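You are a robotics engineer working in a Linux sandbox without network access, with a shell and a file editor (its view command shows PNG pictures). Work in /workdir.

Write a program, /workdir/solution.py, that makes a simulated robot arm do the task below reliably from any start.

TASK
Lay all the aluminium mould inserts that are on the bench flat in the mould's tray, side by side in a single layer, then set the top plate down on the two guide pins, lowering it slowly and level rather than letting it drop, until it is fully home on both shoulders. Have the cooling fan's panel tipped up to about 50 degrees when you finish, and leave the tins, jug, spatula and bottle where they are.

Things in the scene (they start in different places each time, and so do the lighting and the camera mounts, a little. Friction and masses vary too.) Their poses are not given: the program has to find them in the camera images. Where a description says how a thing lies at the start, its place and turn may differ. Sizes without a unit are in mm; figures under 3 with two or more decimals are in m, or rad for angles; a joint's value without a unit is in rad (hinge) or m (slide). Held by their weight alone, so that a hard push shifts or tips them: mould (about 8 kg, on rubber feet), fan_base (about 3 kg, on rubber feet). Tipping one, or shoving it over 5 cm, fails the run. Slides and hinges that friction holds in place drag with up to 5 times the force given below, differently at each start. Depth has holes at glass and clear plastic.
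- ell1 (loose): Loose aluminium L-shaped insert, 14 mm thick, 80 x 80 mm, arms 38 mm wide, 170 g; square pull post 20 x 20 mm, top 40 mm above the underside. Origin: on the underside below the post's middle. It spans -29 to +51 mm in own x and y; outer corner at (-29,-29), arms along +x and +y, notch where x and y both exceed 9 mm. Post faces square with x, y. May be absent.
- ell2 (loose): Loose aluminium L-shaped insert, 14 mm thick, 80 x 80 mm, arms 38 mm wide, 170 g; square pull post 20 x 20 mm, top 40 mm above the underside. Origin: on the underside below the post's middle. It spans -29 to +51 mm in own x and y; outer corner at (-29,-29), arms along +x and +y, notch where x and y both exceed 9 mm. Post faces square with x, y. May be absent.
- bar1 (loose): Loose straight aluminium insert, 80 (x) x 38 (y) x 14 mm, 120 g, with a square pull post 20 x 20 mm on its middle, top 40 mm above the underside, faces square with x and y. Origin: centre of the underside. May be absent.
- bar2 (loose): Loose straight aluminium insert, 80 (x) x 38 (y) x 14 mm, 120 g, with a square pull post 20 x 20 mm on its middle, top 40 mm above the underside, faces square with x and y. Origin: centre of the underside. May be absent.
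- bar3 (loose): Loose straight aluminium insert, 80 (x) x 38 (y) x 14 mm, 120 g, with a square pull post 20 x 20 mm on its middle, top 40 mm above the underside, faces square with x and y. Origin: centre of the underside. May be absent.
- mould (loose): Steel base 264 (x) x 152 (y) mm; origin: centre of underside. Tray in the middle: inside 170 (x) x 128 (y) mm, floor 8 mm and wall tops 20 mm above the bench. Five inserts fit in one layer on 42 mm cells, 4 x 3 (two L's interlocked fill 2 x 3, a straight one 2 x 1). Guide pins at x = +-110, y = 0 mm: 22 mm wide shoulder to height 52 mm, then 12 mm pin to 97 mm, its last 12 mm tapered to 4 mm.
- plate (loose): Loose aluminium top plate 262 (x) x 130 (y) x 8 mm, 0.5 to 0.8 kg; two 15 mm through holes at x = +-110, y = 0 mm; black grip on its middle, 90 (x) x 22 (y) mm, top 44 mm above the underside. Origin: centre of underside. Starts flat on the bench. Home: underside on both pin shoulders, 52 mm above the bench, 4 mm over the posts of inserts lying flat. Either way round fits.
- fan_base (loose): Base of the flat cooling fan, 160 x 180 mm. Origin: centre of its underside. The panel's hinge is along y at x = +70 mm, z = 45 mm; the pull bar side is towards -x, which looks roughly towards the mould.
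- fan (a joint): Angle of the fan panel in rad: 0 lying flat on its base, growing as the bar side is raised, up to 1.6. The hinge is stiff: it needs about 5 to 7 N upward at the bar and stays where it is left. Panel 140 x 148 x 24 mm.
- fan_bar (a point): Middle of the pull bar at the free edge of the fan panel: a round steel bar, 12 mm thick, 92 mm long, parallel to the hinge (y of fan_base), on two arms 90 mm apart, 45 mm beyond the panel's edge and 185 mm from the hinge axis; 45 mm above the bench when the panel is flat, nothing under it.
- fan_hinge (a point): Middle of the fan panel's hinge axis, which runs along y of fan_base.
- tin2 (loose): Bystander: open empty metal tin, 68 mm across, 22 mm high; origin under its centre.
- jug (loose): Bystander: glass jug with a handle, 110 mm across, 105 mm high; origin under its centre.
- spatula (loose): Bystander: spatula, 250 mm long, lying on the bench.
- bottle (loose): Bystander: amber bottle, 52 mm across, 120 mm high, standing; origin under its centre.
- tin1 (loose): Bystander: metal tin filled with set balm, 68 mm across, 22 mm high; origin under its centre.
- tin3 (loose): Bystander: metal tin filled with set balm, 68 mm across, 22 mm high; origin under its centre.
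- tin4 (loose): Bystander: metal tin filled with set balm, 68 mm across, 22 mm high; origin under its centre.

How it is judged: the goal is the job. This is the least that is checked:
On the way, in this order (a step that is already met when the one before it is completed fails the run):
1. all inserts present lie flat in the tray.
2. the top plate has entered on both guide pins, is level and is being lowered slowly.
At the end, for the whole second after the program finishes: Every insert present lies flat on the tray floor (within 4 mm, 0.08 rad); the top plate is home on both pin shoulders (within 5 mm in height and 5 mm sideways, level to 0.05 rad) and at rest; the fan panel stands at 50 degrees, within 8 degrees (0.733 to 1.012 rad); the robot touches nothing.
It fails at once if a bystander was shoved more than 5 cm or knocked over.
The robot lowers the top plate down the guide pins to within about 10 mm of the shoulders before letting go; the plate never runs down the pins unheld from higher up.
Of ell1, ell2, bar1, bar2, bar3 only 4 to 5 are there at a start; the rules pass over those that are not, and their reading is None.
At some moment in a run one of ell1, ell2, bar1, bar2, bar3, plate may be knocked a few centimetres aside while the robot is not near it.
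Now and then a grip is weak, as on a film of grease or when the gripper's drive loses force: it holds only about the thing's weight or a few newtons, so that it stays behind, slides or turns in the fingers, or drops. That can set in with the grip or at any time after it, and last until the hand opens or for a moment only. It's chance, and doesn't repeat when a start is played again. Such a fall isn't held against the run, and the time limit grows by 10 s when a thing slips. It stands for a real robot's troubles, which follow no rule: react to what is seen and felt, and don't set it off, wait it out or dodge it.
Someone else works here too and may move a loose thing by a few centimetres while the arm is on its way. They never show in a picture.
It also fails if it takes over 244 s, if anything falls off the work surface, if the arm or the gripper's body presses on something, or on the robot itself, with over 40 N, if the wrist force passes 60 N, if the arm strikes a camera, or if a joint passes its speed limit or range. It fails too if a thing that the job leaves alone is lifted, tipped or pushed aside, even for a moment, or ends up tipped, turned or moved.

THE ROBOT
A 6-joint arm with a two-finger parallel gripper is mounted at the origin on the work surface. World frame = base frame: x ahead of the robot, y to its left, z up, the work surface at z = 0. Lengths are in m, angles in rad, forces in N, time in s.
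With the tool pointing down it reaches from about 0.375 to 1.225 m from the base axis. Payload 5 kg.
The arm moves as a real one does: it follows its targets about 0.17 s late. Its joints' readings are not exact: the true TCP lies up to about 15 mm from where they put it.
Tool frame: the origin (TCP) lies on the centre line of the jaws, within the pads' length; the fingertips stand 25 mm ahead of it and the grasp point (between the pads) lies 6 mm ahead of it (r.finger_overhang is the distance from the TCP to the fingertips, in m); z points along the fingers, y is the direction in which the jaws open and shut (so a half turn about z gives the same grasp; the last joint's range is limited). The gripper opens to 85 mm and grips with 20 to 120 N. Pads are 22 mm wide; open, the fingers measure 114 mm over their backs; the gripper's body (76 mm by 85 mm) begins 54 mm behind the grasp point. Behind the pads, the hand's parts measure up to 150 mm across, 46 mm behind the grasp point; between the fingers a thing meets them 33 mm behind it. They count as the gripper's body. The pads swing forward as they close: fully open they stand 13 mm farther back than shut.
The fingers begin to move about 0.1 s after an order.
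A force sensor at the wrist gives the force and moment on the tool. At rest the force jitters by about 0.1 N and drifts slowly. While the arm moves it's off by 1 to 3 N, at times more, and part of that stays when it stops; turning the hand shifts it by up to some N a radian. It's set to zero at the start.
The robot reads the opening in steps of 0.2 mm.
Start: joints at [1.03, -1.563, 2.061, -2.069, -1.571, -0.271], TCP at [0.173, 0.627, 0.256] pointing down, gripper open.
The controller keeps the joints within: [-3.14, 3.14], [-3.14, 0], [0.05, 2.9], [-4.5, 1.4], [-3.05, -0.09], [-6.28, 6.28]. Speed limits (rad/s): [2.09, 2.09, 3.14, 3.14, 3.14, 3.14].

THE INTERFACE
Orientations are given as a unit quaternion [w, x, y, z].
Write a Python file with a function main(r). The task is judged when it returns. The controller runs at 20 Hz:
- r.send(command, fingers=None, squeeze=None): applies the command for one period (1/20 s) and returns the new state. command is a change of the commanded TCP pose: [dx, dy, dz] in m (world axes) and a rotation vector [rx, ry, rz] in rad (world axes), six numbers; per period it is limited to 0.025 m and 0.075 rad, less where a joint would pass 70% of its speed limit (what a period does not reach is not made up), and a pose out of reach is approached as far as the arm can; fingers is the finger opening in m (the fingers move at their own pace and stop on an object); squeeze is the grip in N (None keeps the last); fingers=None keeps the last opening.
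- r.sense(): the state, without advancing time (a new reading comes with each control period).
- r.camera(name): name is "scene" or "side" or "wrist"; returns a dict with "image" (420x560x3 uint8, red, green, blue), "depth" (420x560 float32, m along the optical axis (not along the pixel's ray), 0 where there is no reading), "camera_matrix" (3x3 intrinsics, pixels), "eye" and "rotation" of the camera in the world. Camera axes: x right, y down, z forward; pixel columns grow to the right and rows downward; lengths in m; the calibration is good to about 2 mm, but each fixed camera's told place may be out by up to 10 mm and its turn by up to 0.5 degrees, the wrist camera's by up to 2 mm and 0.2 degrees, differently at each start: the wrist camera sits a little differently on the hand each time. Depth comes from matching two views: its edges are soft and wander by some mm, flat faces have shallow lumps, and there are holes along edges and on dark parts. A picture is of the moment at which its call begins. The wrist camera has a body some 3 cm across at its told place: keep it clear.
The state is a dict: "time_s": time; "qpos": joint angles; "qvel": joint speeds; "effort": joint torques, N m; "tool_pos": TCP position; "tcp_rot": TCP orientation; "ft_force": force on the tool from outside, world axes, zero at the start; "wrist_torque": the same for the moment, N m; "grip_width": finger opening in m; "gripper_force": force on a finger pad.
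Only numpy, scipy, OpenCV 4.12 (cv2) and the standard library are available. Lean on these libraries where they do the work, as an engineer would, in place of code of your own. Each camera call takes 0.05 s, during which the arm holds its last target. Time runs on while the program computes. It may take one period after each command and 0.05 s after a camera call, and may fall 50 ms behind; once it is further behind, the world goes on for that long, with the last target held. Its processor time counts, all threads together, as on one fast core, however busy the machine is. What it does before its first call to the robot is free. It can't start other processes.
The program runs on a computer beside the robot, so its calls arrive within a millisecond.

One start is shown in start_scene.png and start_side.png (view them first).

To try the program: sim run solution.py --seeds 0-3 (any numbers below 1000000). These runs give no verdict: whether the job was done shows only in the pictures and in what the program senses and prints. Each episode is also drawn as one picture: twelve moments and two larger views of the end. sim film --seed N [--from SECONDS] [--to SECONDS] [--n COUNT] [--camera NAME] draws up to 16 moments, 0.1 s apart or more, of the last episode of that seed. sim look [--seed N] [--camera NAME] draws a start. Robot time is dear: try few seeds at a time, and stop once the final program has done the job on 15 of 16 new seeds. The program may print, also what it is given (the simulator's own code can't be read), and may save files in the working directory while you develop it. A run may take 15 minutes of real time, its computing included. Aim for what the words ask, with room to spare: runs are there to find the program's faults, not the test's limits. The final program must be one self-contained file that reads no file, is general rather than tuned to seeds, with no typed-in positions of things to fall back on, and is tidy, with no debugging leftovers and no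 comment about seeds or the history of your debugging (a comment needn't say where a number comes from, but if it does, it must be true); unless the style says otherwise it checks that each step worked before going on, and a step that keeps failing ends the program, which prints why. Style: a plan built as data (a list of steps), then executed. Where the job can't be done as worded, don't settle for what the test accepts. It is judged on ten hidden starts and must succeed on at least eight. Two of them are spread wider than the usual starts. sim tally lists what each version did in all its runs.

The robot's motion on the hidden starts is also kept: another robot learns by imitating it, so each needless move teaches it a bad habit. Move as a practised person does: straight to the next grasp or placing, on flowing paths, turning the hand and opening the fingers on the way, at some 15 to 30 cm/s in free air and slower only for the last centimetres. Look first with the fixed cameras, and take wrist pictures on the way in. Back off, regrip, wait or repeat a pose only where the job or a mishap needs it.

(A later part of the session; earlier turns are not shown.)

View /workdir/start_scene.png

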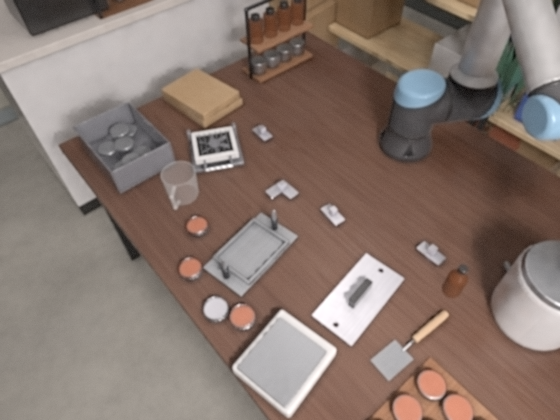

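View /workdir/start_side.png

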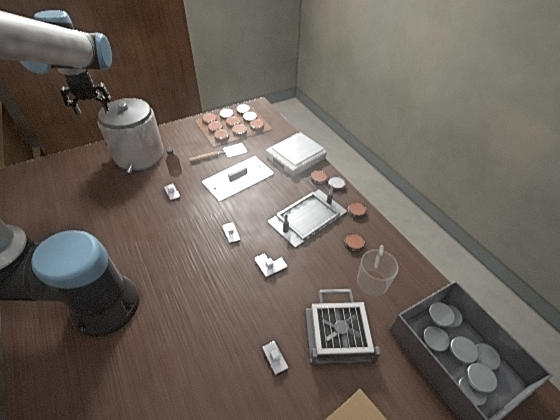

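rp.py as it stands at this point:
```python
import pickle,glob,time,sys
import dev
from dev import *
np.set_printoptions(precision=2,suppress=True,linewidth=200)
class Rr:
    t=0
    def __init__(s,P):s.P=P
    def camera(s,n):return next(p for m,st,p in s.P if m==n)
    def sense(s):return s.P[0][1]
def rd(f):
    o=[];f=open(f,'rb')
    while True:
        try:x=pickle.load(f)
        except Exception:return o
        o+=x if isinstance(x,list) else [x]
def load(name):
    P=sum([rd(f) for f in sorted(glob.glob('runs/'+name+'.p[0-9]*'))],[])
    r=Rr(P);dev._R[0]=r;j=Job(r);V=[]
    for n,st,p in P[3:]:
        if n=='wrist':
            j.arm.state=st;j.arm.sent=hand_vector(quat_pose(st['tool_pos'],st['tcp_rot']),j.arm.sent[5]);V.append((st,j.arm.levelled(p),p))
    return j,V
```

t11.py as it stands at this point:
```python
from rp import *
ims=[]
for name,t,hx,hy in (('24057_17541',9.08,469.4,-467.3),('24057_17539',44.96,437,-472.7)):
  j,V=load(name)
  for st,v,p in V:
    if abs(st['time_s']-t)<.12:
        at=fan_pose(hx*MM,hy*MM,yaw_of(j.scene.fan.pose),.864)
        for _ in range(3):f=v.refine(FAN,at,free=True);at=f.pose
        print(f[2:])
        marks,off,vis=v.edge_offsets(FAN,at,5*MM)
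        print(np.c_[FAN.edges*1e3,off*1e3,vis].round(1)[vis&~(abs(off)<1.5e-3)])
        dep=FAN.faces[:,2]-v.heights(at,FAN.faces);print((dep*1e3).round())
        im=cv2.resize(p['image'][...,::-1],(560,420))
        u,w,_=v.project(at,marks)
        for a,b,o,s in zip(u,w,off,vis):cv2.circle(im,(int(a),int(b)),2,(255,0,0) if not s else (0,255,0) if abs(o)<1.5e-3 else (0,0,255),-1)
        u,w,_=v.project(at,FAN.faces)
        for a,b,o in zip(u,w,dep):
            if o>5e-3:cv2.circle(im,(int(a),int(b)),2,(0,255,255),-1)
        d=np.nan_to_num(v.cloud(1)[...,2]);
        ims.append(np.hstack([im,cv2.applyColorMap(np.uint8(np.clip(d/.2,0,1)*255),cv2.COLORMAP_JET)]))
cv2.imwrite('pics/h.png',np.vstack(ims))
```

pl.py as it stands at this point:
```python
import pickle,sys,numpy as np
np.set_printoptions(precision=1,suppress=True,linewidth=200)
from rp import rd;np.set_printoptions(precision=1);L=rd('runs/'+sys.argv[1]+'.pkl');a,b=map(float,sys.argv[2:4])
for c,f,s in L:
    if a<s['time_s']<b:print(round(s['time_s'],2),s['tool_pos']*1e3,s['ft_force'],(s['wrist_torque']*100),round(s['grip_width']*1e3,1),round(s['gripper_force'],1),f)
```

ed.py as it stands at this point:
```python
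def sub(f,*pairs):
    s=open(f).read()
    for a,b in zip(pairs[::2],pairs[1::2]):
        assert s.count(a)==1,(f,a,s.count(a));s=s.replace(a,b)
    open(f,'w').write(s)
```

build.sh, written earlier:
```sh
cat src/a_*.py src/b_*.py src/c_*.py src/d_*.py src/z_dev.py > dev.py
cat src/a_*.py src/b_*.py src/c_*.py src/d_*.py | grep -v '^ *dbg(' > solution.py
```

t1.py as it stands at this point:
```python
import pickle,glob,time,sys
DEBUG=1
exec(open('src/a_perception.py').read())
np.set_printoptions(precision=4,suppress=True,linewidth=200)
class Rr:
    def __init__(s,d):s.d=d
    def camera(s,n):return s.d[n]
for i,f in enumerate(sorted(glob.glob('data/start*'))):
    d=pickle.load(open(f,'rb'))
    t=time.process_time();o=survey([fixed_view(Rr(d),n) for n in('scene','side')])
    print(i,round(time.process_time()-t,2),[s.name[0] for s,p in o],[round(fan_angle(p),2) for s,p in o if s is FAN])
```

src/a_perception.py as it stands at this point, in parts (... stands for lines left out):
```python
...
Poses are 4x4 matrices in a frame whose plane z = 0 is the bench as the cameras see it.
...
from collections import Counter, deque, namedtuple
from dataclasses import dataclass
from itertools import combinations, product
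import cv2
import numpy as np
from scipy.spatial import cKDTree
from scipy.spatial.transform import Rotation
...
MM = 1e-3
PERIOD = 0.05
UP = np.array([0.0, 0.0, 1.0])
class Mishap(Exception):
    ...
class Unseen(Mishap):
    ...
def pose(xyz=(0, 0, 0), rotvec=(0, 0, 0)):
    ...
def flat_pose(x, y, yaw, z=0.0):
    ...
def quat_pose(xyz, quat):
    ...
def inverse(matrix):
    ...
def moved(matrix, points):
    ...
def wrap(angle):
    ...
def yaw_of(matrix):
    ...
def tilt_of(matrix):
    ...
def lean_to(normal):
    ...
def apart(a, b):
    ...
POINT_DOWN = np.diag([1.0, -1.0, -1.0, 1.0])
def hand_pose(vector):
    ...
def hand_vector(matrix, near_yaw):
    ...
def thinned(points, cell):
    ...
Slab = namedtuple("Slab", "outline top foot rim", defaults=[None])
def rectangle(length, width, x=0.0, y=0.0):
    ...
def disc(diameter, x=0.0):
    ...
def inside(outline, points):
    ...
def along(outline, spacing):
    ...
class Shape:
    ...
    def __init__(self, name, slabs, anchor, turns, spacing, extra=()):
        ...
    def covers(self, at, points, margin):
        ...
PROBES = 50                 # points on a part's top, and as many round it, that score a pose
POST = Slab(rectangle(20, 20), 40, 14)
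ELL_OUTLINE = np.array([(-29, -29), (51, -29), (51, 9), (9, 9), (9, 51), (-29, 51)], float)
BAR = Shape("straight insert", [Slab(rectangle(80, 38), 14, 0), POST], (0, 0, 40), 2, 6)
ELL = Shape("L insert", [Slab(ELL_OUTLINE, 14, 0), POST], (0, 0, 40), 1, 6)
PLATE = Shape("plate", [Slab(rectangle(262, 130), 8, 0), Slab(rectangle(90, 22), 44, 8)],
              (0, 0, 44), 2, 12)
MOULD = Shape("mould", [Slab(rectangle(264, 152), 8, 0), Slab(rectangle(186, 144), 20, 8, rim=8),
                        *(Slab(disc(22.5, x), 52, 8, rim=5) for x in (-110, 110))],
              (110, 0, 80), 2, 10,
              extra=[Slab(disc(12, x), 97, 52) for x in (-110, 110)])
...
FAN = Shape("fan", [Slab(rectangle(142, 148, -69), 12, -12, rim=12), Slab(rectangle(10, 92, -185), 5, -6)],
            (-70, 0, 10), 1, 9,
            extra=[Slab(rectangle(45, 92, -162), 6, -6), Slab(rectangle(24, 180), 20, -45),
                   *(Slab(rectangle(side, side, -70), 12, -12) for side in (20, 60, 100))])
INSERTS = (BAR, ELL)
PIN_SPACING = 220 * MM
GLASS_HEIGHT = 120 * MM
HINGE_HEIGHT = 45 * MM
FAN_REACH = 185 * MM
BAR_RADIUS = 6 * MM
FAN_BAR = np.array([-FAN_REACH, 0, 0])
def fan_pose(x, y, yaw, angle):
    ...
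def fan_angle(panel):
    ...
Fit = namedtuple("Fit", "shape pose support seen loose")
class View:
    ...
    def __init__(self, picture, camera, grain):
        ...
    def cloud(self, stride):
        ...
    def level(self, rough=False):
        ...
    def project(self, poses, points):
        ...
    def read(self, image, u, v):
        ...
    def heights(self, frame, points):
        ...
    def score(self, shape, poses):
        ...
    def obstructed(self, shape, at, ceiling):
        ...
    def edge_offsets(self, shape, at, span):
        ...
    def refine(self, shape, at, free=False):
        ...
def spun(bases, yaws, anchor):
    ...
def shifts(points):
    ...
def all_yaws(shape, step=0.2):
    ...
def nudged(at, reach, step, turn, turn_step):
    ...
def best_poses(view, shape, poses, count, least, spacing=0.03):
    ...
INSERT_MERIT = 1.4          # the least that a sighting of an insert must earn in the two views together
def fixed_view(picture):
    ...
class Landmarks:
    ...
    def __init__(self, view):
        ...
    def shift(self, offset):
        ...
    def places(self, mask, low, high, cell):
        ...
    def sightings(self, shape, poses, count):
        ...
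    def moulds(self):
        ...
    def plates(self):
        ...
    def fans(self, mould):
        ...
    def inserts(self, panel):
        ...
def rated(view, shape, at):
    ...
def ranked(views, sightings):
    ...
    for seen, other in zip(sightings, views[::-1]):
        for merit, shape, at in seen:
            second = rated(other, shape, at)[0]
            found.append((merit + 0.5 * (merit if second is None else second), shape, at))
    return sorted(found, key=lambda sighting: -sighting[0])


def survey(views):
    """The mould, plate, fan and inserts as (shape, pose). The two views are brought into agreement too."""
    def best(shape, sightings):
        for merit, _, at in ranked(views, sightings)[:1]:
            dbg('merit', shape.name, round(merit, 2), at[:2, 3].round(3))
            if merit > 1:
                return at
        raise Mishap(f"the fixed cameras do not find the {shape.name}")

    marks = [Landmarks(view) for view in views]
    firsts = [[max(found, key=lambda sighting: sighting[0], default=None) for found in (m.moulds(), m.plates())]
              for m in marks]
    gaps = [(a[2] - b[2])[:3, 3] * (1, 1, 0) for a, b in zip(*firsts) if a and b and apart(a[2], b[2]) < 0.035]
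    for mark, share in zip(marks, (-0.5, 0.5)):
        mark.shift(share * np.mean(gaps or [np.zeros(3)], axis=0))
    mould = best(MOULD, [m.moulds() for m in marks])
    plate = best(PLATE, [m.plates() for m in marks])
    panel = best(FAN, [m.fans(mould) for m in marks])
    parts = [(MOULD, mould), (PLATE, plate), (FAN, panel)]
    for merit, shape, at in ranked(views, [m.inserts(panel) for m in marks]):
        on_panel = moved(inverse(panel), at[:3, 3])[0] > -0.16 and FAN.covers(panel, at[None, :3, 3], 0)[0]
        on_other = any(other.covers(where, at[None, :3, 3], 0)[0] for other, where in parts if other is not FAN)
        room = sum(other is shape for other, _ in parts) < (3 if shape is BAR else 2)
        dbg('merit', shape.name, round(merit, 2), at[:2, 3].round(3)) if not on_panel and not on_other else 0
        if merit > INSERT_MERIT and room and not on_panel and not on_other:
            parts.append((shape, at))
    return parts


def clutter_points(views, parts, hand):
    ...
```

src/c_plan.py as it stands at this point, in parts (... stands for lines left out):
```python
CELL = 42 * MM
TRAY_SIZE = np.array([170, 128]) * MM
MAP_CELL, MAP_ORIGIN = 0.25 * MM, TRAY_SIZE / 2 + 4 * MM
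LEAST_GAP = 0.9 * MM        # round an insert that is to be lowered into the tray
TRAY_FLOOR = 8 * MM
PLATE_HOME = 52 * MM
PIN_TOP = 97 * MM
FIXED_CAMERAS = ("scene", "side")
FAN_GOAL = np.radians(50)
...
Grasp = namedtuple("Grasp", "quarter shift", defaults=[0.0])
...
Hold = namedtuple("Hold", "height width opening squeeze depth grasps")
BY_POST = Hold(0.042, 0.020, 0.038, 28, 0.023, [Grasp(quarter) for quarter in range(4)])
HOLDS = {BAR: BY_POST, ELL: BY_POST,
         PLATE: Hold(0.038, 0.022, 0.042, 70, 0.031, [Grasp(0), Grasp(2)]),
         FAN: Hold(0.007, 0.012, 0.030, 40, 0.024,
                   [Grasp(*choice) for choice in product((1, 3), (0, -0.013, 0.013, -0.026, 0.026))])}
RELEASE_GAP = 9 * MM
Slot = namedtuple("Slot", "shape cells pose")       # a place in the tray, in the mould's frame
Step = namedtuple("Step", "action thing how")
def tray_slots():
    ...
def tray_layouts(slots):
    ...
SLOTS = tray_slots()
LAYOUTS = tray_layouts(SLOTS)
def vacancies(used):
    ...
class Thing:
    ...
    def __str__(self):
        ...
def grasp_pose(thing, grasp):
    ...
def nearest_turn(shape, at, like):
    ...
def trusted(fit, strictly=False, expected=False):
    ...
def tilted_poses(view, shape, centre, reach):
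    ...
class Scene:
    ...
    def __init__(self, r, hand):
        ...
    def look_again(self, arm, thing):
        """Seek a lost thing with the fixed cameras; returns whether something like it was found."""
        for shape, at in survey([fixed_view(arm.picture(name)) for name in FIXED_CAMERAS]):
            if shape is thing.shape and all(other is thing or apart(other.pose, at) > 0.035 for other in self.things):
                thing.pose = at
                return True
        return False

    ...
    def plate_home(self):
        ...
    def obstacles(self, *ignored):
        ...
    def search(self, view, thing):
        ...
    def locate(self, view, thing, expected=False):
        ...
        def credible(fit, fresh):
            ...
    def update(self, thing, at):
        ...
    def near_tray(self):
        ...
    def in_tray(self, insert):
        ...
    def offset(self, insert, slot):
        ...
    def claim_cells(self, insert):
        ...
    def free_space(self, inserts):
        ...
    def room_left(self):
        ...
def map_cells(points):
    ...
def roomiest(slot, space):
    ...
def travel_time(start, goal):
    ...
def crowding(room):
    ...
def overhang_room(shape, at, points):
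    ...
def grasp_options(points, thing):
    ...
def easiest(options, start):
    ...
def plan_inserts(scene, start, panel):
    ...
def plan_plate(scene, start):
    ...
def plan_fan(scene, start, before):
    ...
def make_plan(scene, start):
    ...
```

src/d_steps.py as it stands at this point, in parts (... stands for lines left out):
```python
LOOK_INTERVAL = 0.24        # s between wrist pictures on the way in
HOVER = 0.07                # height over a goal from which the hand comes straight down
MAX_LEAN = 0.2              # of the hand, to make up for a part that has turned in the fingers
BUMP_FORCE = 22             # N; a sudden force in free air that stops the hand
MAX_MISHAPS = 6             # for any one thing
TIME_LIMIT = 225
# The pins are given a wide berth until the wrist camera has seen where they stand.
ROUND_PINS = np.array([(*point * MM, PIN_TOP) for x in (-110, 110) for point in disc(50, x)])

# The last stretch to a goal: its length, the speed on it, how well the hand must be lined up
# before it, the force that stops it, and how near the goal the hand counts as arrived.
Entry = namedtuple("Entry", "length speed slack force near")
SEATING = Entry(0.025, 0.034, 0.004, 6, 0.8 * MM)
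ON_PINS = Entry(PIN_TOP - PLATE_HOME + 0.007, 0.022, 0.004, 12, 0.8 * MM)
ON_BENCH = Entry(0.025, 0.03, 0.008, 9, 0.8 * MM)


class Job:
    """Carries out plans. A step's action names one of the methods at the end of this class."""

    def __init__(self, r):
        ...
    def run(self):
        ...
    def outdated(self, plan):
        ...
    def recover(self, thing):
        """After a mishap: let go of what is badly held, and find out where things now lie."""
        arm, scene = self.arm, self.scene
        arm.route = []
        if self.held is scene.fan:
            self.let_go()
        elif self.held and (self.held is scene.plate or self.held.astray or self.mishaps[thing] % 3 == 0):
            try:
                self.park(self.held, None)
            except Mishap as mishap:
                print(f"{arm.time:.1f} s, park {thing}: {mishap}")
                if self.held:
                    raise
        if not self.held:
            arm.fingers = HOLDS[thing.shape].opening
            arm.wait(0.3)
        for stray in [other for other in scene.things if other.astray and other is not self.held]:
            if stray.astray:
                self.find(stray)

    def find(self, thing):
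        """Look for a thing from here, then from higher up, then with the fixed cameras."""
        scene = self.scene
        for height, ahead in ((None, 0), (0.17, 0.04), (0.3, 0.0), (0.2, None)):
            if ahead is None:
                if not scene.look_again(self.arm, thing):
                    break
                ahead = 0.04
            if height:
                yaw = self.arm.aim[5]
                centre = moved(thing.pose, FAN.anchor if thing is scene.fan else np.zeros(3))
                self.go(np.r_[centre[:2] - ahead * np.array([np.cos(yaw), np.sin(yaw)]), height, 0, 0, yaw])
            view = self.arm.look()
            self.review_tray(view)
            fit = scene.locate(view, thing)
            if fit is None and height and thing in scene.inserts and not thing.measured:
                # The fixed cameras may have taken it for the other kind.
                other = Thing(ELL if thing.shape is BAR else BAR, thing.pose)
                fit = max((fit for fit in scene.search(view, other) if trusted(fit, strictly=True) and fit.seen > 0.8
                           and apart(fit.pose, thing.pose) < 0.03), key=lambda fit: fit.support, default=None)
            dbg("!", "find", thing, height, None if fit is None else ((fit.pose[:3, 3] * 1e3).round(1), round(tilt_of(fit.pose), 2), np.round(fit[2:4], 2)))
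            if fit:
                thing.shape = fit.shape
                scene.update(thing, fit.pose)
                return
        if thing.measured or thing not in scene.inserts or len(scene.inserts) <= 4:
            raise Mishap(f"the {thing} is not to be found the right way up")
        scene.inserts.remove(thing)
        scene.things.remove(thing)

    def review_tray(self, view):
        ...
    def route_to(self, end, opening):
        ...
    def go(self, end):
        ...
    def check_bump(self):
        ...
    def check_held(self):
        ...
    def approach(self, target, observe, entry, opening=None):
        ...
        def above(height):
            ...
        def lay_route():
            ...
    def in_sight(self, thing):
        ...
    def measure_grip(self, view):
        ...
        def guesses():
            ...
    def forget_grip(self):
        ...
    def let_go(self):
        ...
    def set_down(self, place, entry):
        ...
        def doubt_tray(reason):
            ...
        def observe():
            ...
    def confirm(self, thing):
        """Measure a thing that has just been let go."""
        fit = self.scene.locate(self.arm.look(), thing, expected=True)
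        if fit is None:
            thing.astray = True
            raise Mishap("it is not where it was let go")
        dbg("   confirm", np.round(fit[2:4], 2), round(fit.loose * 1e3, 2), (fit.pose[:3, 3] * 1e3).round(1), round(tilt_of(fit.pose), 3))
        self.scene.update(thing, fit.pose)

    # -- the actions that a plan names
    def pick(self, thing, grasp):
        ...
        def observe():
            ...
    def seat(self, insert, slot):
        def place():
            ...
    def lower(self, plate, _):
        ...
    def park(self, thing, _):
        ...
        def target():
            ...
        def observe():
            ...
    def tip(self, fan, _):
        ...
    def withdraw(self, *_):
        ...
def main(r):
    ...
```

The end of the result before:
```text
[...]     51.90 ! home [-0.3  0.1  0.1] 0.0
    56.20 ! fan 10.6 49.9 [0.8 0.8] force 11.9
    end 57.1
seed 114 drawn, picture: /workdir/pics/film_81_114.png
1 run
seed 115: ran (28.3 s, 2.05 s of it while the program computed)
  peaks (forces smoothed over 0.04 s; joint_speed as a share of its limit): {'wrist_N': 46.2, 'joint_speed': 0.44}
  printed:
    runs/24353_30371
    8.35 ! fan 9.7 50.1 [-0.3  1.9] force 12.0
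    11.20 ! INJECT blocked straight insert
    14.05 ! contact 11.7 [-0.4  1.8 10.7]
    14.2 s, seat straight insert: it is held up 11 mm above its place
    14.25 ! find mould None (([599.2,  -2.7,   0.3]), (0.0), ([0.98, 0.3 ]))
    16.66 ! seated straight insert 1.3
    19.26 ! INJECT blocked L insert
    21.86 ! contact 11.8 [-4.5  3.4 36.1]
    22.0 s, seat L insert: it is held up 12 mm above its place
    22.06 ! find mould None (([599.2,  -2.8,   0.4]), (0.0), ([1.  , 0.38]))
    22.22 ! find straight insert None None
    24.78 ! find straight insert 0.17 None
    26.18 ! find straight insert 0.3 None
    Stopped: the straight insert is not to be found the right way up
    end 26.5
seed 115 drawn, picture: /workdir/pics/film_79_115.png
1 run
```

```bash
cd /workdir && awk '$1>15' runs/24353_30371.log | cut -c1-170; cat > t11.py <<'E'
from rp import *
j,V=load('24353_30371')
ims=[]
for st,v,p in V:
    if st['time_s']>21:
        d=np.nan_to_num(v.cloud(1)[...,2]);print(st['time_s'])
        ims.append(np.hstack([cv2.resize(p['image'][...,::-1],(560,420)),cv2.applyColorMap(np.uint8(np.clip(d/.07,0,1)*255),cv2.COLORMAP_JET)]))
cv2.imwrite('pics/h.png',np.vstack(ims[-4:]))
E
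python t11.py; python pl.py 24353_30371 21.5 22.6
```

View /workdir/pics/h.png

```text
15.11    grip [1.   0.59] 0.45 [-1.2 -0.3 42.2] [ 0.099 -0.001] -1.567 31 19.4
15.11    mould (([599.5,  -3.1,   0.3]), (0.0361), ([560., -55.,  98.]))
15.36    grip [1.   0.59] 0.45 [-1.2 -0.1 42.2] [ 0.098 -0.001] -1.57 31 19.4
15.36    mould (([599.7,  -2.8,   0.4]), (0.0352), ([560., -55.,  99.]))
15.61    grip [1.   0.59] 0.45 [-1.1 -0.3 42.2] [ 0.096 -0.001] -1.568 31 19.4
15.61    mould (([599.5,  -2.6,   0.4]), (0.0355), ([560., -52.,  77.]))
16.66    confirm [1.   0.69] 0.48 [560.2 -46.4   8.3] 0.005
16.66 ! seated straight insert 1.3
16.66 step pick L insert Grasp(quarter=0, shift=0.0)
17.76    seen None [ 495. -133.  112.]
18.01    seen (([ 433. , -207.4,    0.1]), (0.881), (0.001)) [ 457. -181.  110.]
18.26    seen (([ 433.1, -206.9,    0.1]), (0.886), (0.002)) [ 437. -205.   91.]
18.51    seen (([ 433.2, -206.9,    0.1]), (0.886), (0.003)) [ 433. -207.   71.]
19.26 step seat L insert 
19.26 ! INJECT blocked L insert
20.36    grip [1.   0.58] 0.34 [-0.1  0.1 42. ] [ 0.006 -0.002] -0.006 29 19.4
20.36    mould (([600.3,  -2.4,   0.9]), (0.0377), ([ 529., -128.,  125.]))
20.61    grip [0.97 0.59] 0.35 [-1.4 -0.  45.9] [ 0.04  -0.004] -0.003 35 19.2
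20.61    mould (([600.1,  -3.2,   0.3]), (0.0345), ([577., -89., 143.]))
20.86    grip [0.97 0.59] 0.34 [-1.3  0.  46. ] [0.036 0.   ] -0.005 35 19.2
20.86    mould (([600.5,  -3.1,   0.3]), (0.0371), ([617., -55., 154.]))
21.11    grip [0.98 0.62] 0.34 [-1.2  0.  46.1] [ 0.033 -0.   ] -0.005 35 19.2
21.11    mould (([600.2,  -3.2,   0.3]), (0.0364), ([632., -43., 132.]))
21.36    grip [1.   0.62] 0.34 [-1.3 -0.  46.1] [ 0.035 -0.001] -0.003 35 19.2
21.36    mould (([599.8,  -3. ,   0.5]), (0.0352), ([633., -42.,  96.]))
21.86 ! contact 11.8 [-4.5  3.4 36.1]
21.96    grip [1.   0.62] 0.33 [-1.2  0.7 45.9] [ 0.04  -0.023] -0.005 44 19.2
22.06    mould (([599.2,  -2.8,   0.4]), (0.0368), ([634., -43.,  66.]))
22.06 ! find mould None (([599.2,  -2.8,   0.4]), (0.0), ([1.  , 0.38]))
22.22    mould (([599.3,  -2.9,   0.4]), (0.038), ([633., -42.,  66.]))
22.22 ! find straight insert None None
24.78    mould (([600.2,  -3.8,   0.3]), (0.0354), ([522., -48., 170.]))
24.78 ! find straight insert 0.17 None
26.18    mould (([601.7,  -4.1,   0.3]), (0.0385), ([562., -47., 300.]))
26.18 ! find straight insert 0.3 None
26.48 merit mould 1.99 [ 0.609 -0.01 ]
26.48 merit plate 2.23 [0.573 0.217]
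26.48 merit fan 1.28 [ 0.381 -0.666]
26.48 merit straight insert 2.11 [ 0.419 -0.014]
26.48 merit L insert 1.79 [0.326 0.291]
26.48 merit straight insert 1.66 [0.425 0.117]
26.48 merit straight insert 0.92 [0.775 0.382]
26.48 merit straight insert 0.87 [0.925 0.26 ]
26.48 merit straight insert 0.76 [0.831 0.242]
21.0583
21.3083
21.9083
22.0083
22.1667
24.725
26.125
21.51 [632.7 -41.9  72.1] [ 2.8  1.7 -2.1] [7.  5.2 1.4] 19.2 35.1 0.0
21.56 [632.6 -41.9  68.6] [ 2.3  1.9 -1.5] [7.  7.8 2. ] 19.2 35.1 0.0
21.61 [632.5 -41.9  65.8] [ 2.1  2.4 -1.8] [7.6 6.2 3.2] 19.2 35.1 0.0
21.66 [632.5 -41.9  63.4] [ 1.4  1.9 -1.5] [7.  6.2 2.3] 19.2 35.1 0.0
21.71 [632.4 -41.9  61.4] [ 0.9  2.  -1.8] [6.  5.9 3.1] 19.2 35.1 0.0
21.76 [632.4 -41.9  59.5] [ 1.9  2.3 -1.6] [5.2 6.8 3. ] 19.2 35.1 0.0
21.81 [632.3 -41.9  57.7] [ 1.5  2.1 -1.5] [6.1 6.9 2.8] 19.2 35.1 0.0
21.86 [632.9 -42.1  56.5] [-3.4  6.  33.9] [ 29.8 117.4   1.1] 19.2 40.2 0.0
21.91 [634.  -42.4  56. ] [-5.2  8.7 45.8] [ 84.1 137.7   4.6] 19.2 44.2 0.0
22.01 [634.3 -42.6  56.4] [ 2.9  0.6 16.4] [-85.3 -45.2   2.3] 19.2 38.2 0.0
22.17 [633.5 -42.3  56.8] [2.8 1.7 5.1] [-24.1 -32.    3.7] 19.2 36.4 0.0
22.38 [633.3 -42.2  56.9] [2.5 1.5 3.4] [-20.7 -25.8   3.4] 19.2 36.1 0.0
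22.43 [633.2 -42.2  56.9] [2.2 1.7 1.5] [-10.6 -15.9   3.6] 19.2 35.8 0.0
22.48 [633.  -42.1  57.1] [ 1.6  2.1 -2.2] [5.8 6.2 2.1] 19.2 35.3 0.0
22.52 [632.8 -42.   57.7] [ 1.5  2.3 -2.4] [6.3 8.3 2.4] 19.2 35.3 0.0
22.57 [632.7 -42.   58.8] [ 1.5  2.7 -2.7] [6.2 7.9 3.9] 19.2 35.3 0.0
```

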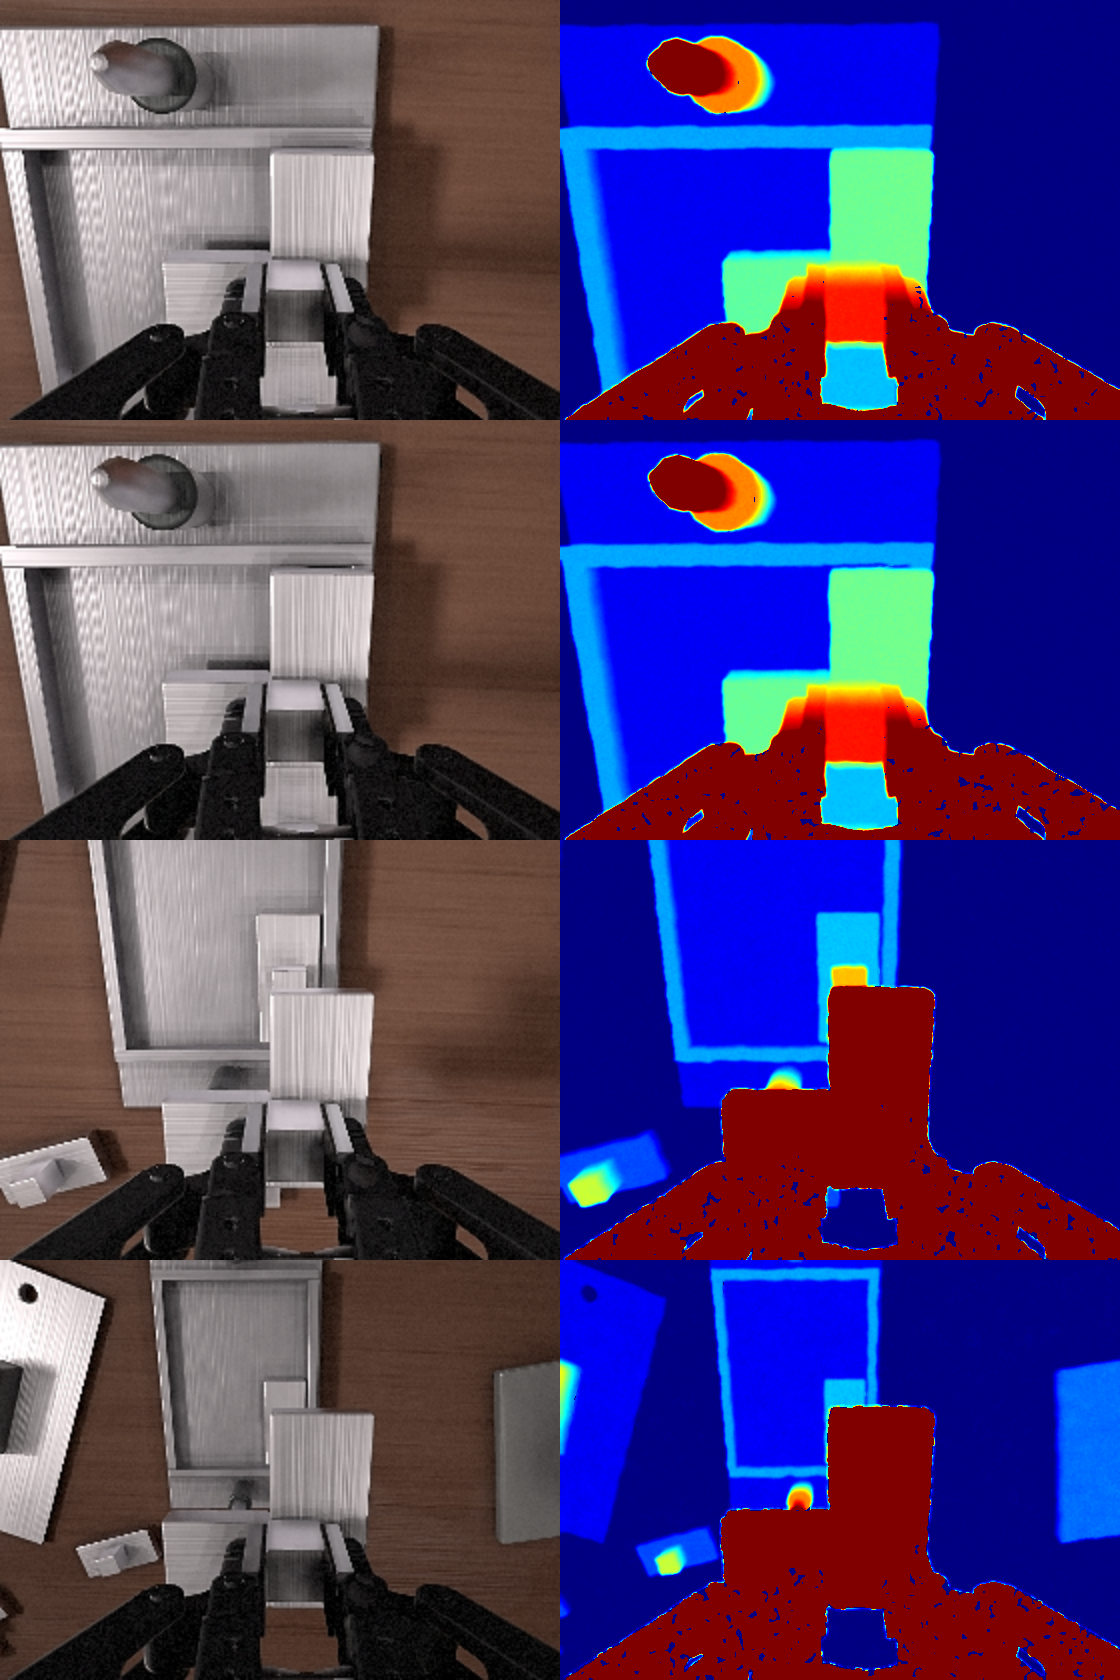

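```bash
cd /workdir && python - <<'E'
from ed import sub
sub('src/a_perception.py','''def survey(views):
    """The mould, plate, fan and inserts as (shape, pose). The two views are brought into agreement too."""
    def best(shape, sightings):
        for merit, _, at in ranked(views, sightings)[:1]:
''','''def survey(views, known=None):
    """The mould, plate, fan and inserts as (shape, pose); the two views are brought into agreement too.

    `known` holds, by shape, the poses of parts that need not be sought.
    """
    def best(shape, seek):
        if known and shape in known:
            return known[shape]
        for merit, _, at in ranked(views, [seek(mark) for mark in marks])[:1]:
''','''    mould = best(MOULD, [m.moulds() for m in marks])
    plate = best(PLATE, [m.plates() for m in marks])
    panel = best(FAN, [m.fans(mould) for m in marks])
''','''    mould = best(MOULD, Landmarks.moulds)
    plate = best(PLATE, Landmarks.plates)
    panel = best(FAN, lambda mark: mark.fans(mould))
''')
sub('src/c_plan.py','''        for shape, at in survey([fixed_view(arm.picture(name)) for name in FIXED_CAMERAS]):
''','''        known = {other.shape: other.pose for other in (self.mould, self.plate, self.fan) if other is not thing}
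        for shape, at in survey([fixed_view(arm.picture(name)) for name in FIXED_CAMERAS], known):
''')
sub('src/d_steps.py','''            try:
                self.park(self.held, None)
            except Mishap as mishap:
                print(f"{arm.time:.1f} s, park {thing}: {mishap}")
                if self.held:
                    raise
        if not self.held:
            arm.fingers = HOLDS[thing.shape].opening
            arm.wait(0.3)
        for stray in [other for other in scene.things if other.astray and other is not self.held]:
            if stray.astray:
                self.find(stray)

    def find(self, thing):
        """Look for a thing from here, then from higher up, then with the fixed cameras."""
        scene = self.scene
        for height, ahead in ((None, 0), (0.17, 0.04), (0.3, 0.0), (0.2, None)):
            if ahead is None:
                if not scene.look_again(self.arm, thing):
                    break
                ahead = 0.04
            if height:
                yaw = self.arm.aim[5]
''','''            self.empty_hand()
        if not self.held:
            arm.fingers = HOLDS[thing.shape].opening
            arm.wait(0.3)
        while strays := [other for other in scene.things if other.astray and other is not self.held]:
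            if self.find(strays[0]):
                continue
            if self.held:
                self.empty_hand()
            elif strays[0] in scene.inserts and not strays[0].measured and len(scene.inserts) > 4:
                # Only the fixed cameras ever saw it, and they were mistaken.
                scene.inserts.remove(strays[0])
                scene.things.remove(strays[0])
            else:
                raise Mishap(f"the {strays[0]} is not to be found the right way up")

    def empty_hand(self):
        try:
            self.park(self.held, None)
        except Mishap as mishap:
            print(f"{self.arm.time:.1f} s, park: {mishap}")
            if self.held:
                raise

    def find(self, thing):
        """Look for a thing from here, then from higher up, then with the fixed cameras."""
        scene = self.scene
        for height, ahead in ((None, 0), (0.17, 0.04), (0.3, 0.0), (0.2, None)):
            if ahead is None:
                if self.held or not scene.look_again(self.arm, thing):
                    break
                ahead = 0.04
            if height:
                yaw = self.arm.aim[5]
                ahead += 0.3 * height if self.held else 0       # to see past the load
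''','''                scene.update(thing, fit.pose)
                return
        if thing.measured or thing not in scene.inserts or len(scene.inserts) <= 4:
            raise Mishap(f"the {thing} is not to be found the right way up")
        scene.inserts.remove(thing)
        scene.things.remove(thing)
''','''                scene.update(thing, fit.pose)
                return True
        return False
''','Entry(0.025, 0.034,','Entry(0.025, 0.03,')
E
sh build.sh
(cat dev.py; echo "KINDS=('fan',);RANGE=(0.05,0.058)"; cat src/y_drop.py) > inj_a.py
(cat dev.py; sed -n '/^_sd=Job.set_down/,$p' inj_d.py) > inj_d2.py
(cat dev.py; echo "KINDS=('straight insert','L insert');RANGE=(0.003,0.10)"; cat src/y_drop.py) > drop.py
(sim run inj_a.py --seeds 128 > a.out 2>&1 &  sim run drop.py --seeds 129-130 > b.out 2>&1 &  sim run inj_d2.py --seeds 115 > d.out 2>&1 & wait); cat a.out b.out d.out
```

```text
seed 128: ran (54.81 s, 1.01 s of it while the program computed)
  peaks (forces smoothed over 0.04 s; joint_speed as a share of its limit): {'wrist_N': 20.84, 'joint_speed': 0.46}
  printed:
    runs/24505_16431
    6.81 ! INJECT drop fan [ 418. -211.  113.] 0.056
    8.16 ! fan 6.3 48.0 [ 1.7 -1.2] force 12.1
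    31.0 s, seat L insert: it slipped out of the fingers
    31.41 ! find L insert None (([506.1,  88.6,   0.1]), (0.0), ([1.  , 0.97]))
    52.61 ! home [0.  0.  0.5] 0.0
    end 53.5
seed 128 drawn, picture: /workdir/pics/film_84_128.png
1 run
seed 129: ran (12.58 s, 1.18 s of it while the program computed)
  peaks (forces smoothed over 0.04 s; joint_speed as a share of its limit): {'wrist_N': 42.79, 'joint_speed': 0.22}
  printed:
    runs/24505_16436
    4.4 s, seat L insert: it slipped out of the fingers
    4.78 ! find L insert None None
    5.93 ! find L insert 0.17 (([360.1, 365.2,   0.1]), (0.0), ([1., 1.]))
    10.21 ! INJECT drop L insert [652.  40. 155.] 0.023
    10.7 s, seat L insert: it slipped out of the fingers
    11.11 ! find L insert None None
    Stopped: the hand met something on its way
    end 11.3
seed 130: ran (27.37 s, 1.82 s of it while the program computed)
  peaks (forces smoothed over 0.04 s; joint_speed as a share of its limit): {'wrist_N': 35.55, 'joint_speed': 0.46}; upsets: ['ell1 was moved 34 mm at 2.4 s']
  printed:
    runs/24505_16435
    6.43 ! INJECT drop L insert [492.  30. 154.] 0.048
    6.9 s, seat L insert: it slipped out of the fingers
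    7.28 ! shifted L insert [ 14.2   1.2 -64.4]
    7.28 ! find L insert None (([493.6,  -7.1,   8.2]), (0.0), ([1.  , 0.62]))
    16.26 ! INJECT drop straight insert [551.  -2.  88.] 0.029
    16.71 ! contact 20.6 [-2.3  1.1  6.5]
    17.06 ! seated straight insert 1.3
    22.01 ! INJECT drop straight insert [ 507. -165.  112.] 0.095
    22.5 s, seat straight insert: it slipped out of the fingers
    22.91 ! find straight insert None None
    24.26 ! find straight insert 0.17 None
    25.50 ! find straight insert 0.3 None
    Stopped: the straight insert is not to be found the right way up
    end 25.8
seed 129 drawn, picture: /workdir/pics/film_86_129.png
seed 130 drawn, picture: /workdir/pics/film_86_130.png
2 run
seed 115: ran (71.03 s, 1.43 s of it while the program computed)
  peaks (forces smoothed over 0.04 s; joint_speed as a share of its limit): {'wrist_N': 42.0, 'joint_speed': 0.48}; upsets: ['ell1 knocked at 29.6 s']
  printed:
    runs/24505_16434
    8.23 ! fan 9.7 50.1 [-0.1  1.9] force 12.0
    11.08 ! INJECT blocked straight insert
    11.6 s, seat straight insert: it slipped out of the fingers
    12.03 ! find straight insert None (([ 330.8, -294.3,    0.2]), (0.01), ([1.  , 0.57]))
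    20.15 ! INJECT blocked L insert
    22.80 ! contact 12.0 [-3.9  3.2 32.8]
    22.9 s, seat L insert: it is held up 12 mm above its place
    23.00 ! find mould None (([599.1,  -2.8,   0.3]), (0.0), ([1.  , 0.36]))
    23.17 ! find straight insert None None
    25.93 ! find straight insert 0.17 (([561.3, -47.3,   8.4]), (0.01), ([1.  , 0.81]))
    37.0 s, pick L insert: it has been moved to where this grasp has no room
    37.42 ! find L insert None (([290.1, 342.9,   0.1]), (0.0), ([1.  , 0.92]))
    53.67 ! INJECT blocked plate
    56.02 ! contact 44.7 [-3.9  2.7 21.5]
    56.1 s, lower plate: it is held up 44 mm above its place
    59.62 ! find mould None None
    61.62 ! find mould 0.17 (([600.1,  -3.6,   0.3]), (0.0), ([1.  , 0.55]))
    68.83 ! home [-0.3  0.1  0.4] 0.0
    end 69.7
seed 115 drawn, picture: /workdir/pics/film_85_115.png
1 run
```

```bash
cd /workdir && cat > t12.py <<'E'
from rp import *
import sys
j,V=load(sys.argv[1]);t0=float(sys.argv[2])
ims=[]
for st,v,p in V:
    if st['time_s']>t0:
        d=np.nan_to_num(v.cloud(1)[...,2]);print(st['time_s'])
        ims.append(np.hstack([cv2.resize(p['image'][...,::-1],(560,420)),cv2.applyColorMap(np.uint8(np.clip(d/.1,0,1)*255),cv2.COLORMAP_JET)]))
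cv2.imwrite(sys.argv[3],np.vstack(ims[:4]))
E
python t12.py 24505_16436 10.3 pics/h.png; python t12.py 24505_16435 22.4 pics/h2.png; python pl.py 24505_16436 10 11.6; grep -h 'slipped' -c runs/*.log | head -0; sim film --seed 129 --from 10.1 --to 11.6 --n 12 --camera side
```

View /workdir/pics/h.png

View /workdir/pics/h2.png

```text
10.4083
10.6583
11.0583
22.4583
22.8583
24.2083
25.45
10.01 [625.9  72.6 147.6] [-1.   0.4 -1.5] [-3.5 -8.9  9.6] 19.4 27.4 0.0
10.06 [633.1  63.9 148.9] [-3.2 -0.8 -1. ] [5.7 1.8 9.2] 19.4 27.4 0.0
10.11 [640.2  55.1 149.6] [-3.   0.3 -1. ] [-3.5 -7.7  8.6] 19.4 27.4 0.0
10.16 [646.8  47.1 149.4] [-2.3  0.6 -0.6] [-6.  -8.3  8.6] 19.4 27.4 0.0
10.26 [656.6  34.6 145.2] [-1.8  0.4 -1.3] [-12.4  -7.8  10.5] 19.6 23.9 0.025402
10.31 [659.8  30.7 141.7] [-1.6  1.3  0. ] [-8.4 -9.8  8.4] 19.6 22.7 0.025402
10.36 [662.   28.  136.5] [-2.2  0.7  1.5] [-4.4 -6.9  9. ] 24.7 0.0 0.025402
10.41 [663.4  26.3 129.9] [-3.6  0.9  1.1] [-1.8 -3.8  8.9] 25.5 0.0 0.025402
10.51 [664.3  24.9 114.8] [-3.7  1.1 -0.8] [2.7 3.1 9.9] 25.5 0.0 0.0
10.56 [664.5  24.7 107.8] [-3.5 -0.1 -0. ] [ 3.1 -2.8  8.3] 25.5 0.0 0.0
10.61 [664.6  24.6 100.2] [-3.5  1.  -0.2] [ 2.1 -1.1  9. ] 19.4 0.0 0.0
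10.66 [664.5  24.6  92.8] [-3.1  0.2 -0.3] [ 3.8 -0.1  9.1] 12.1 0.0 0.0
10.76 [664.3  24.7  80. ] [-2.8  0.4 -0.9] [3.9 1.9 9.2] 0.2 0.0 0.038
10.81 [664.2  24.7  75.3] [-2.3  1.6 -1.2] [4.5 0.3 9.2] 0.0 0.0 0.038
10.86 [664.2  24.7  71.4] [-3.   1.  -0.7] [4.1 0.5 8.5] 5.9 0.0 0.038
10.91 [664.2  24.7  68.3] [-2.9  1.8 -0.5] [ 3.6  1.1 10.1] 13.3 0.0 0.038
10.96 [664.3  24.7  66.2] [-5.7  8.8 27.7] [155.4  71.    5.3] 20.8 14.2 0.038
11.01 [665.4  24.6  65.7] [-3.3  7.7 27. ] [126.8  21.2   8.6] 28.3 13.3 0.038
11.06 [665.9  24.6  65.1] [-2.7  7.  23.6] [107.3  -4.1   9.3] 35.8 11.7 0.038
11.28 [666.4  24.4  64.5] [-11.   6.  42.] [ 44.5 222.1  -8.9] 38.1 21.1 0.038
picture: /workdir/pics/part_2_129.png
```

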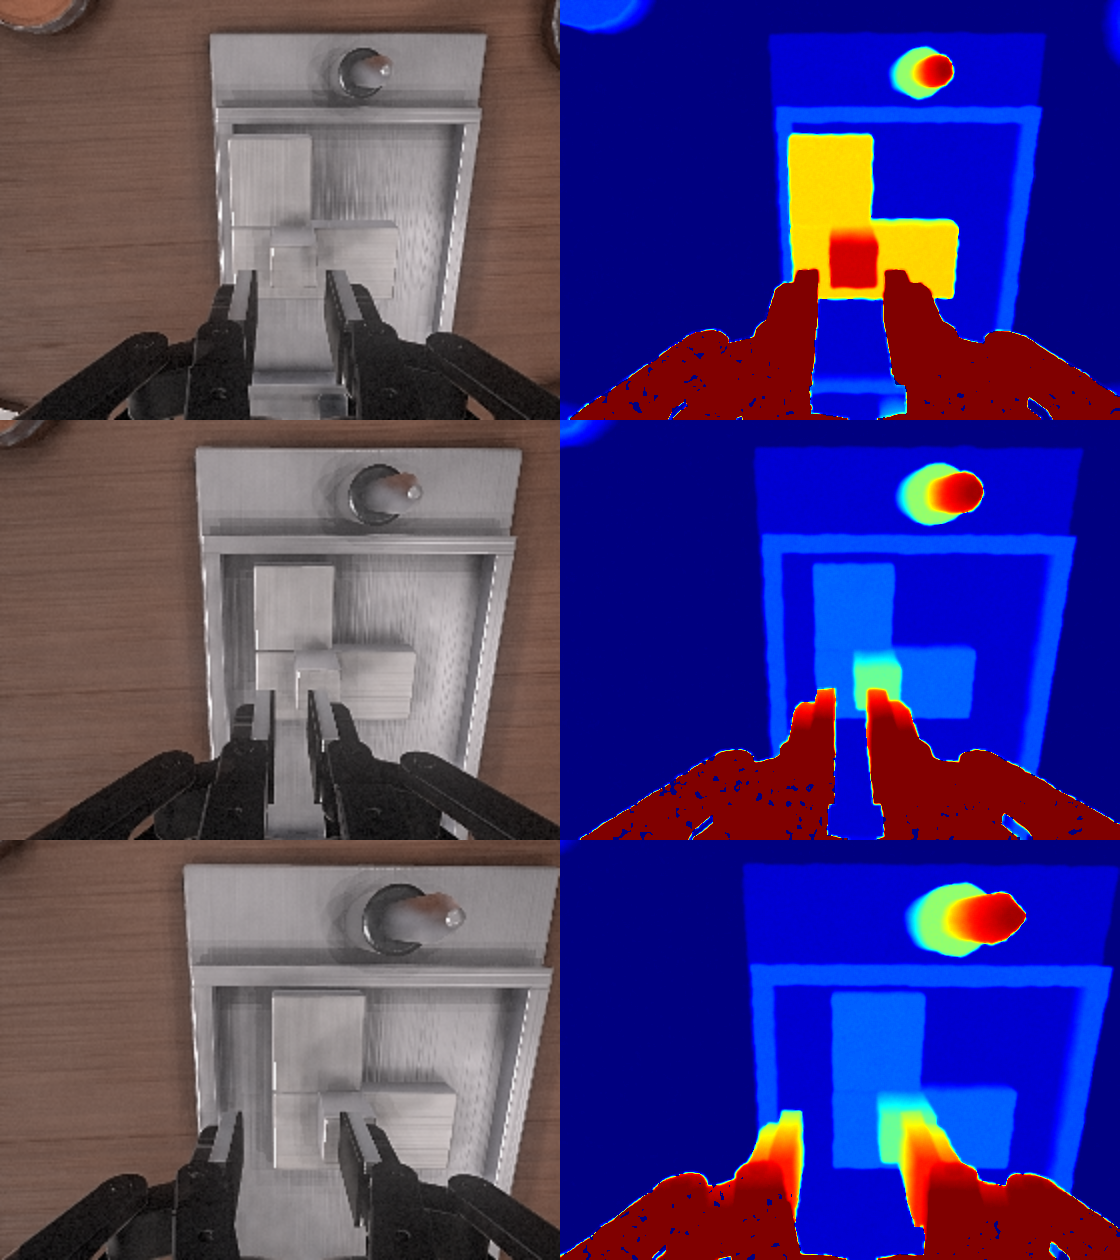

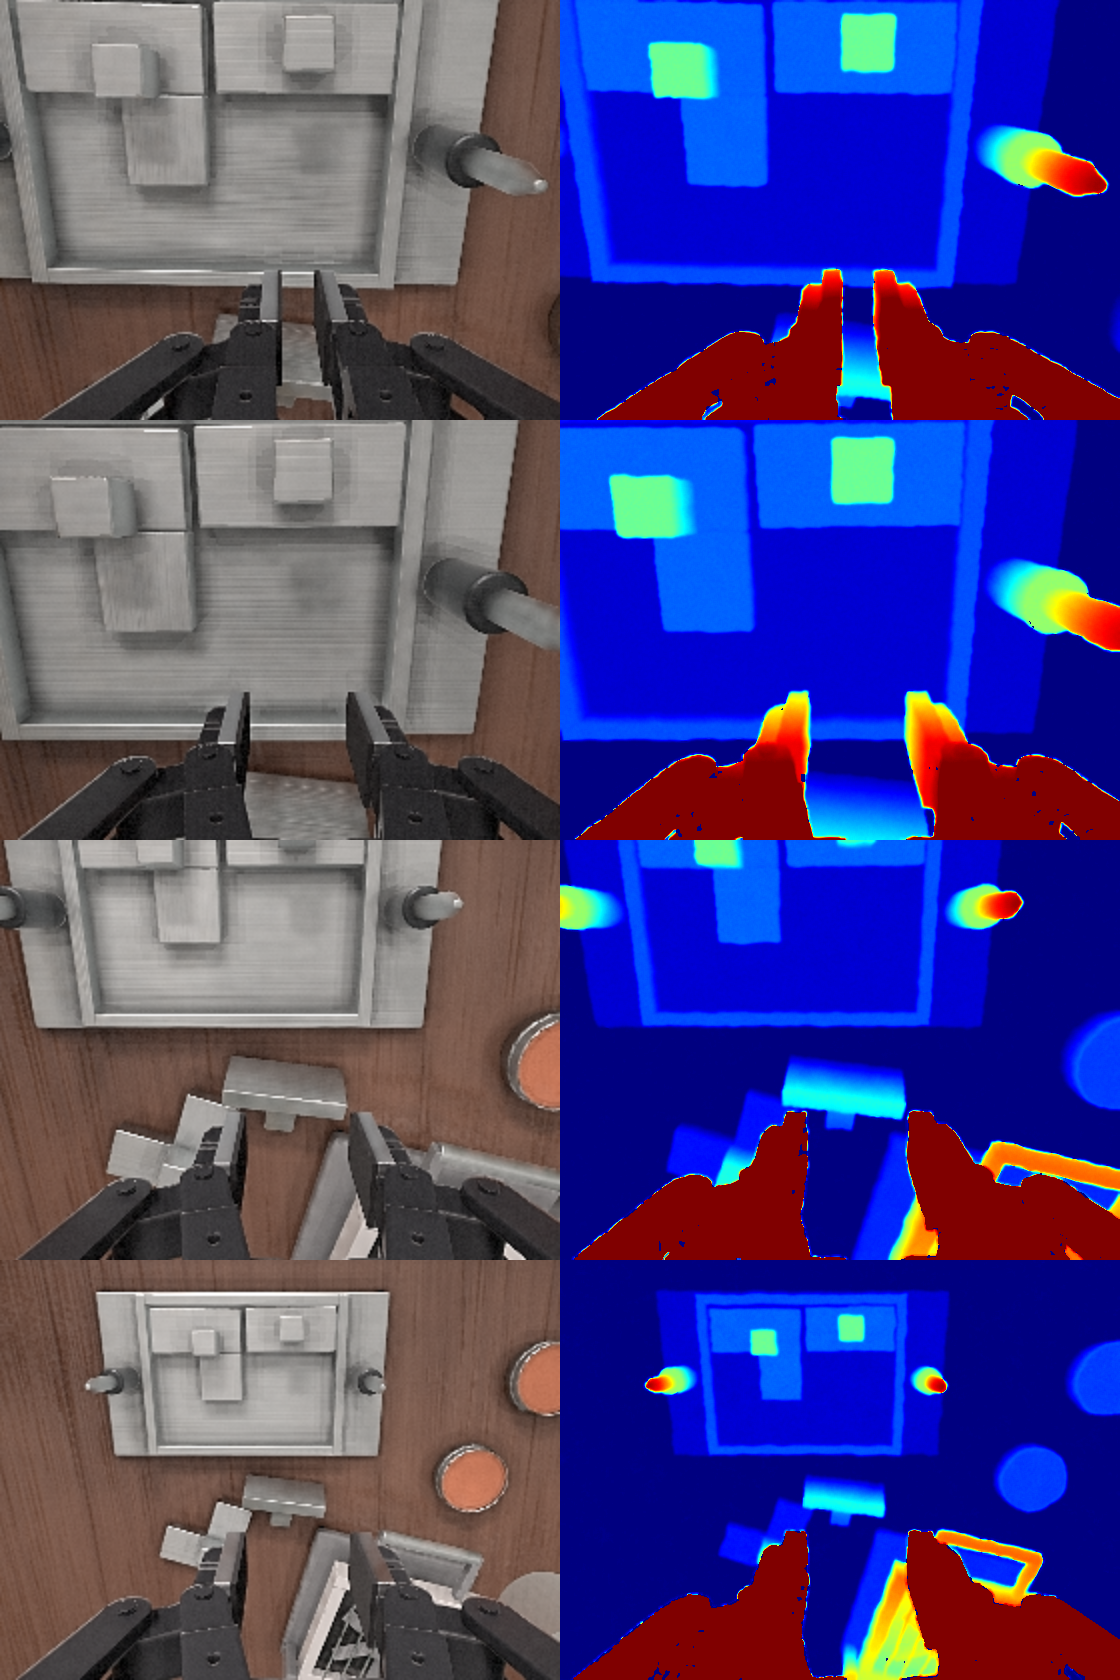

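```bash
cd /workdir && for f in runs/*.log; do if ! grep -q 'INJECT drop' $f; then grep -h '! find .* None ' $f | head -3 | sed "s|^|$f |" | cut -c1-150; fi; done; ls runs/*.log | wc -l; sim tally | tail -40
```

```text
runs/22492_11066.log 5.29 ! find L insert None (([472.4, 534.4,   0. ]), (0.0), ([1.  , 0.97]))
runs/22492_11066.log 30.92 ! find plate None (([381.7, 404.3,  -0.1]), (0.0), ([0.98, 0.51]))
runs/22561_11064.log 48.01 ! find mould None (([715.2,  11.5,   0.4]), (0.0), ([1.  , 0.33]))
runs/22561_11064.log 48.11 ! find straight insert None None
runs/22561_11064.log 52.74 ! find mould None (([715.2,  11.7,   0. ]), (0.0), ([1.  , 0.32]))
runs/22771_10868.log 13.68 ! find straight insert None None
runs/22771_10868.log 53.70 ! find fan None None
runs/22771_10872.log 47.22 ! find fan None None
runs/22939_29658.log 3.47 ! find straight insert None None
runs/24057_17539.log 24.52 ! find straight insert None (([ 326.8, -297.3,    0.1]), (0.0), ([1.  , 0.93]))
runs/24057_17541.log 44.42 ! find straight insert None None
runs/24232_11954.log 18.94 ! find straight insert None (([288.9, 317. ,   0.2]), (0.0), ([1.  , 0.93]))
runs/24352_30372.log 12.24 ! find L insert None (([589.4, 361.2,   0.1]), (0.0), ([1.  , 0.92]))
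runs/24352_30375.log 51.11 ! find mould None None
runs/24353_30371.log 14.25 ! find mould None (([599.2,  -2.7,   0.3]), (0.0), ([0.98, 0.3 ]))
runs/24353_30371.log 22.06 ! find mould None (([599.2,  -2.8,   0.4]), (0.0), ([1.  , 0.38]))
runs/24353_30371.log 22.22 ! find straight insert None None
runs/24505_16434.log 12.03 ! find straight insert None (([ 330.8, -294.3,    0.2]), (0.01), ([1.  , 0.57]))
runs/24505_16434.log 23.00 ! find mould None (([599.1,  -2.8,   0.3]), (0.0), ([1.  , 0.36]))
runs/24505_16434.log 23.17 ! find straight insert None None
31
versions 1-6: 59 runs
version 7, dev.py: 4 runs, on seeds 4-7; peak wrist force 14 N, highest fall 0 mm, largest shift of a thing to be left alone 0 mm
version 8, drop.py: 3 runs, on seeds 8-10; peak wrist force 37 N, highest fall 87 mm, largest shift of a thing to be left alone 0 mm
version 9, drop.py: 4 runs, on seeds 10-13; peak wrist force 13 N, highest fall 39 mm, largest shift of a thing to be left alone 2 mm
version 10, dev.py: 4 runs, on seeds 120-123; peak wrist force 15 N, highest fall 0 mm, largest shift of a thing to be left alone 0 mm
version 11, dev.py: 4 runs, on seeds 100-103; peak wrist force 14 N, highest fall 0 mm, largest shift of a thing to be left alone 0 mm
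version 12, inj_d.py: 1 runs, on seeds 115; peak wrist force 46 N, highest fall 0 mm, largest shift of a thing to be left alone 0 mm
version 13, inj_a.py: 1 runs, on seeds 112; peak wrist force 12 N, highest fall 0 mm, largest shift of a thing to be left alone 0 mm
version 14, inj_b.py: 1 runs, on seeds 113; peak wrist force 22 N, highest fall 0 mm, largest shift of a thing to be left alone 0 mm
version 15, inj_c.py: 1 runs, on seeds 114; peak wrist force 22 N, highest fall 0 mm, largest shift of a thing to be left alone 0 mm
version 16, drop.py: 2 runs, on seeds 129-130; peak wrist force 43 N, highest fall 76 mm, largest shift of a thing to be left alone 0 mm
version 17, inj_a.py: 1 runs, on seeds 128; peak wrist force 21 N, highest fall 0 mm, largest shift of a thing to be left alone 0 mm
version 18, inj_d2.py: 1 runs, on seeds 115; peak wrist force 42 N, highest fall 0 mm, largest shift of a thing to be left alone 0 mm
The program as it stands hasn't run.
```

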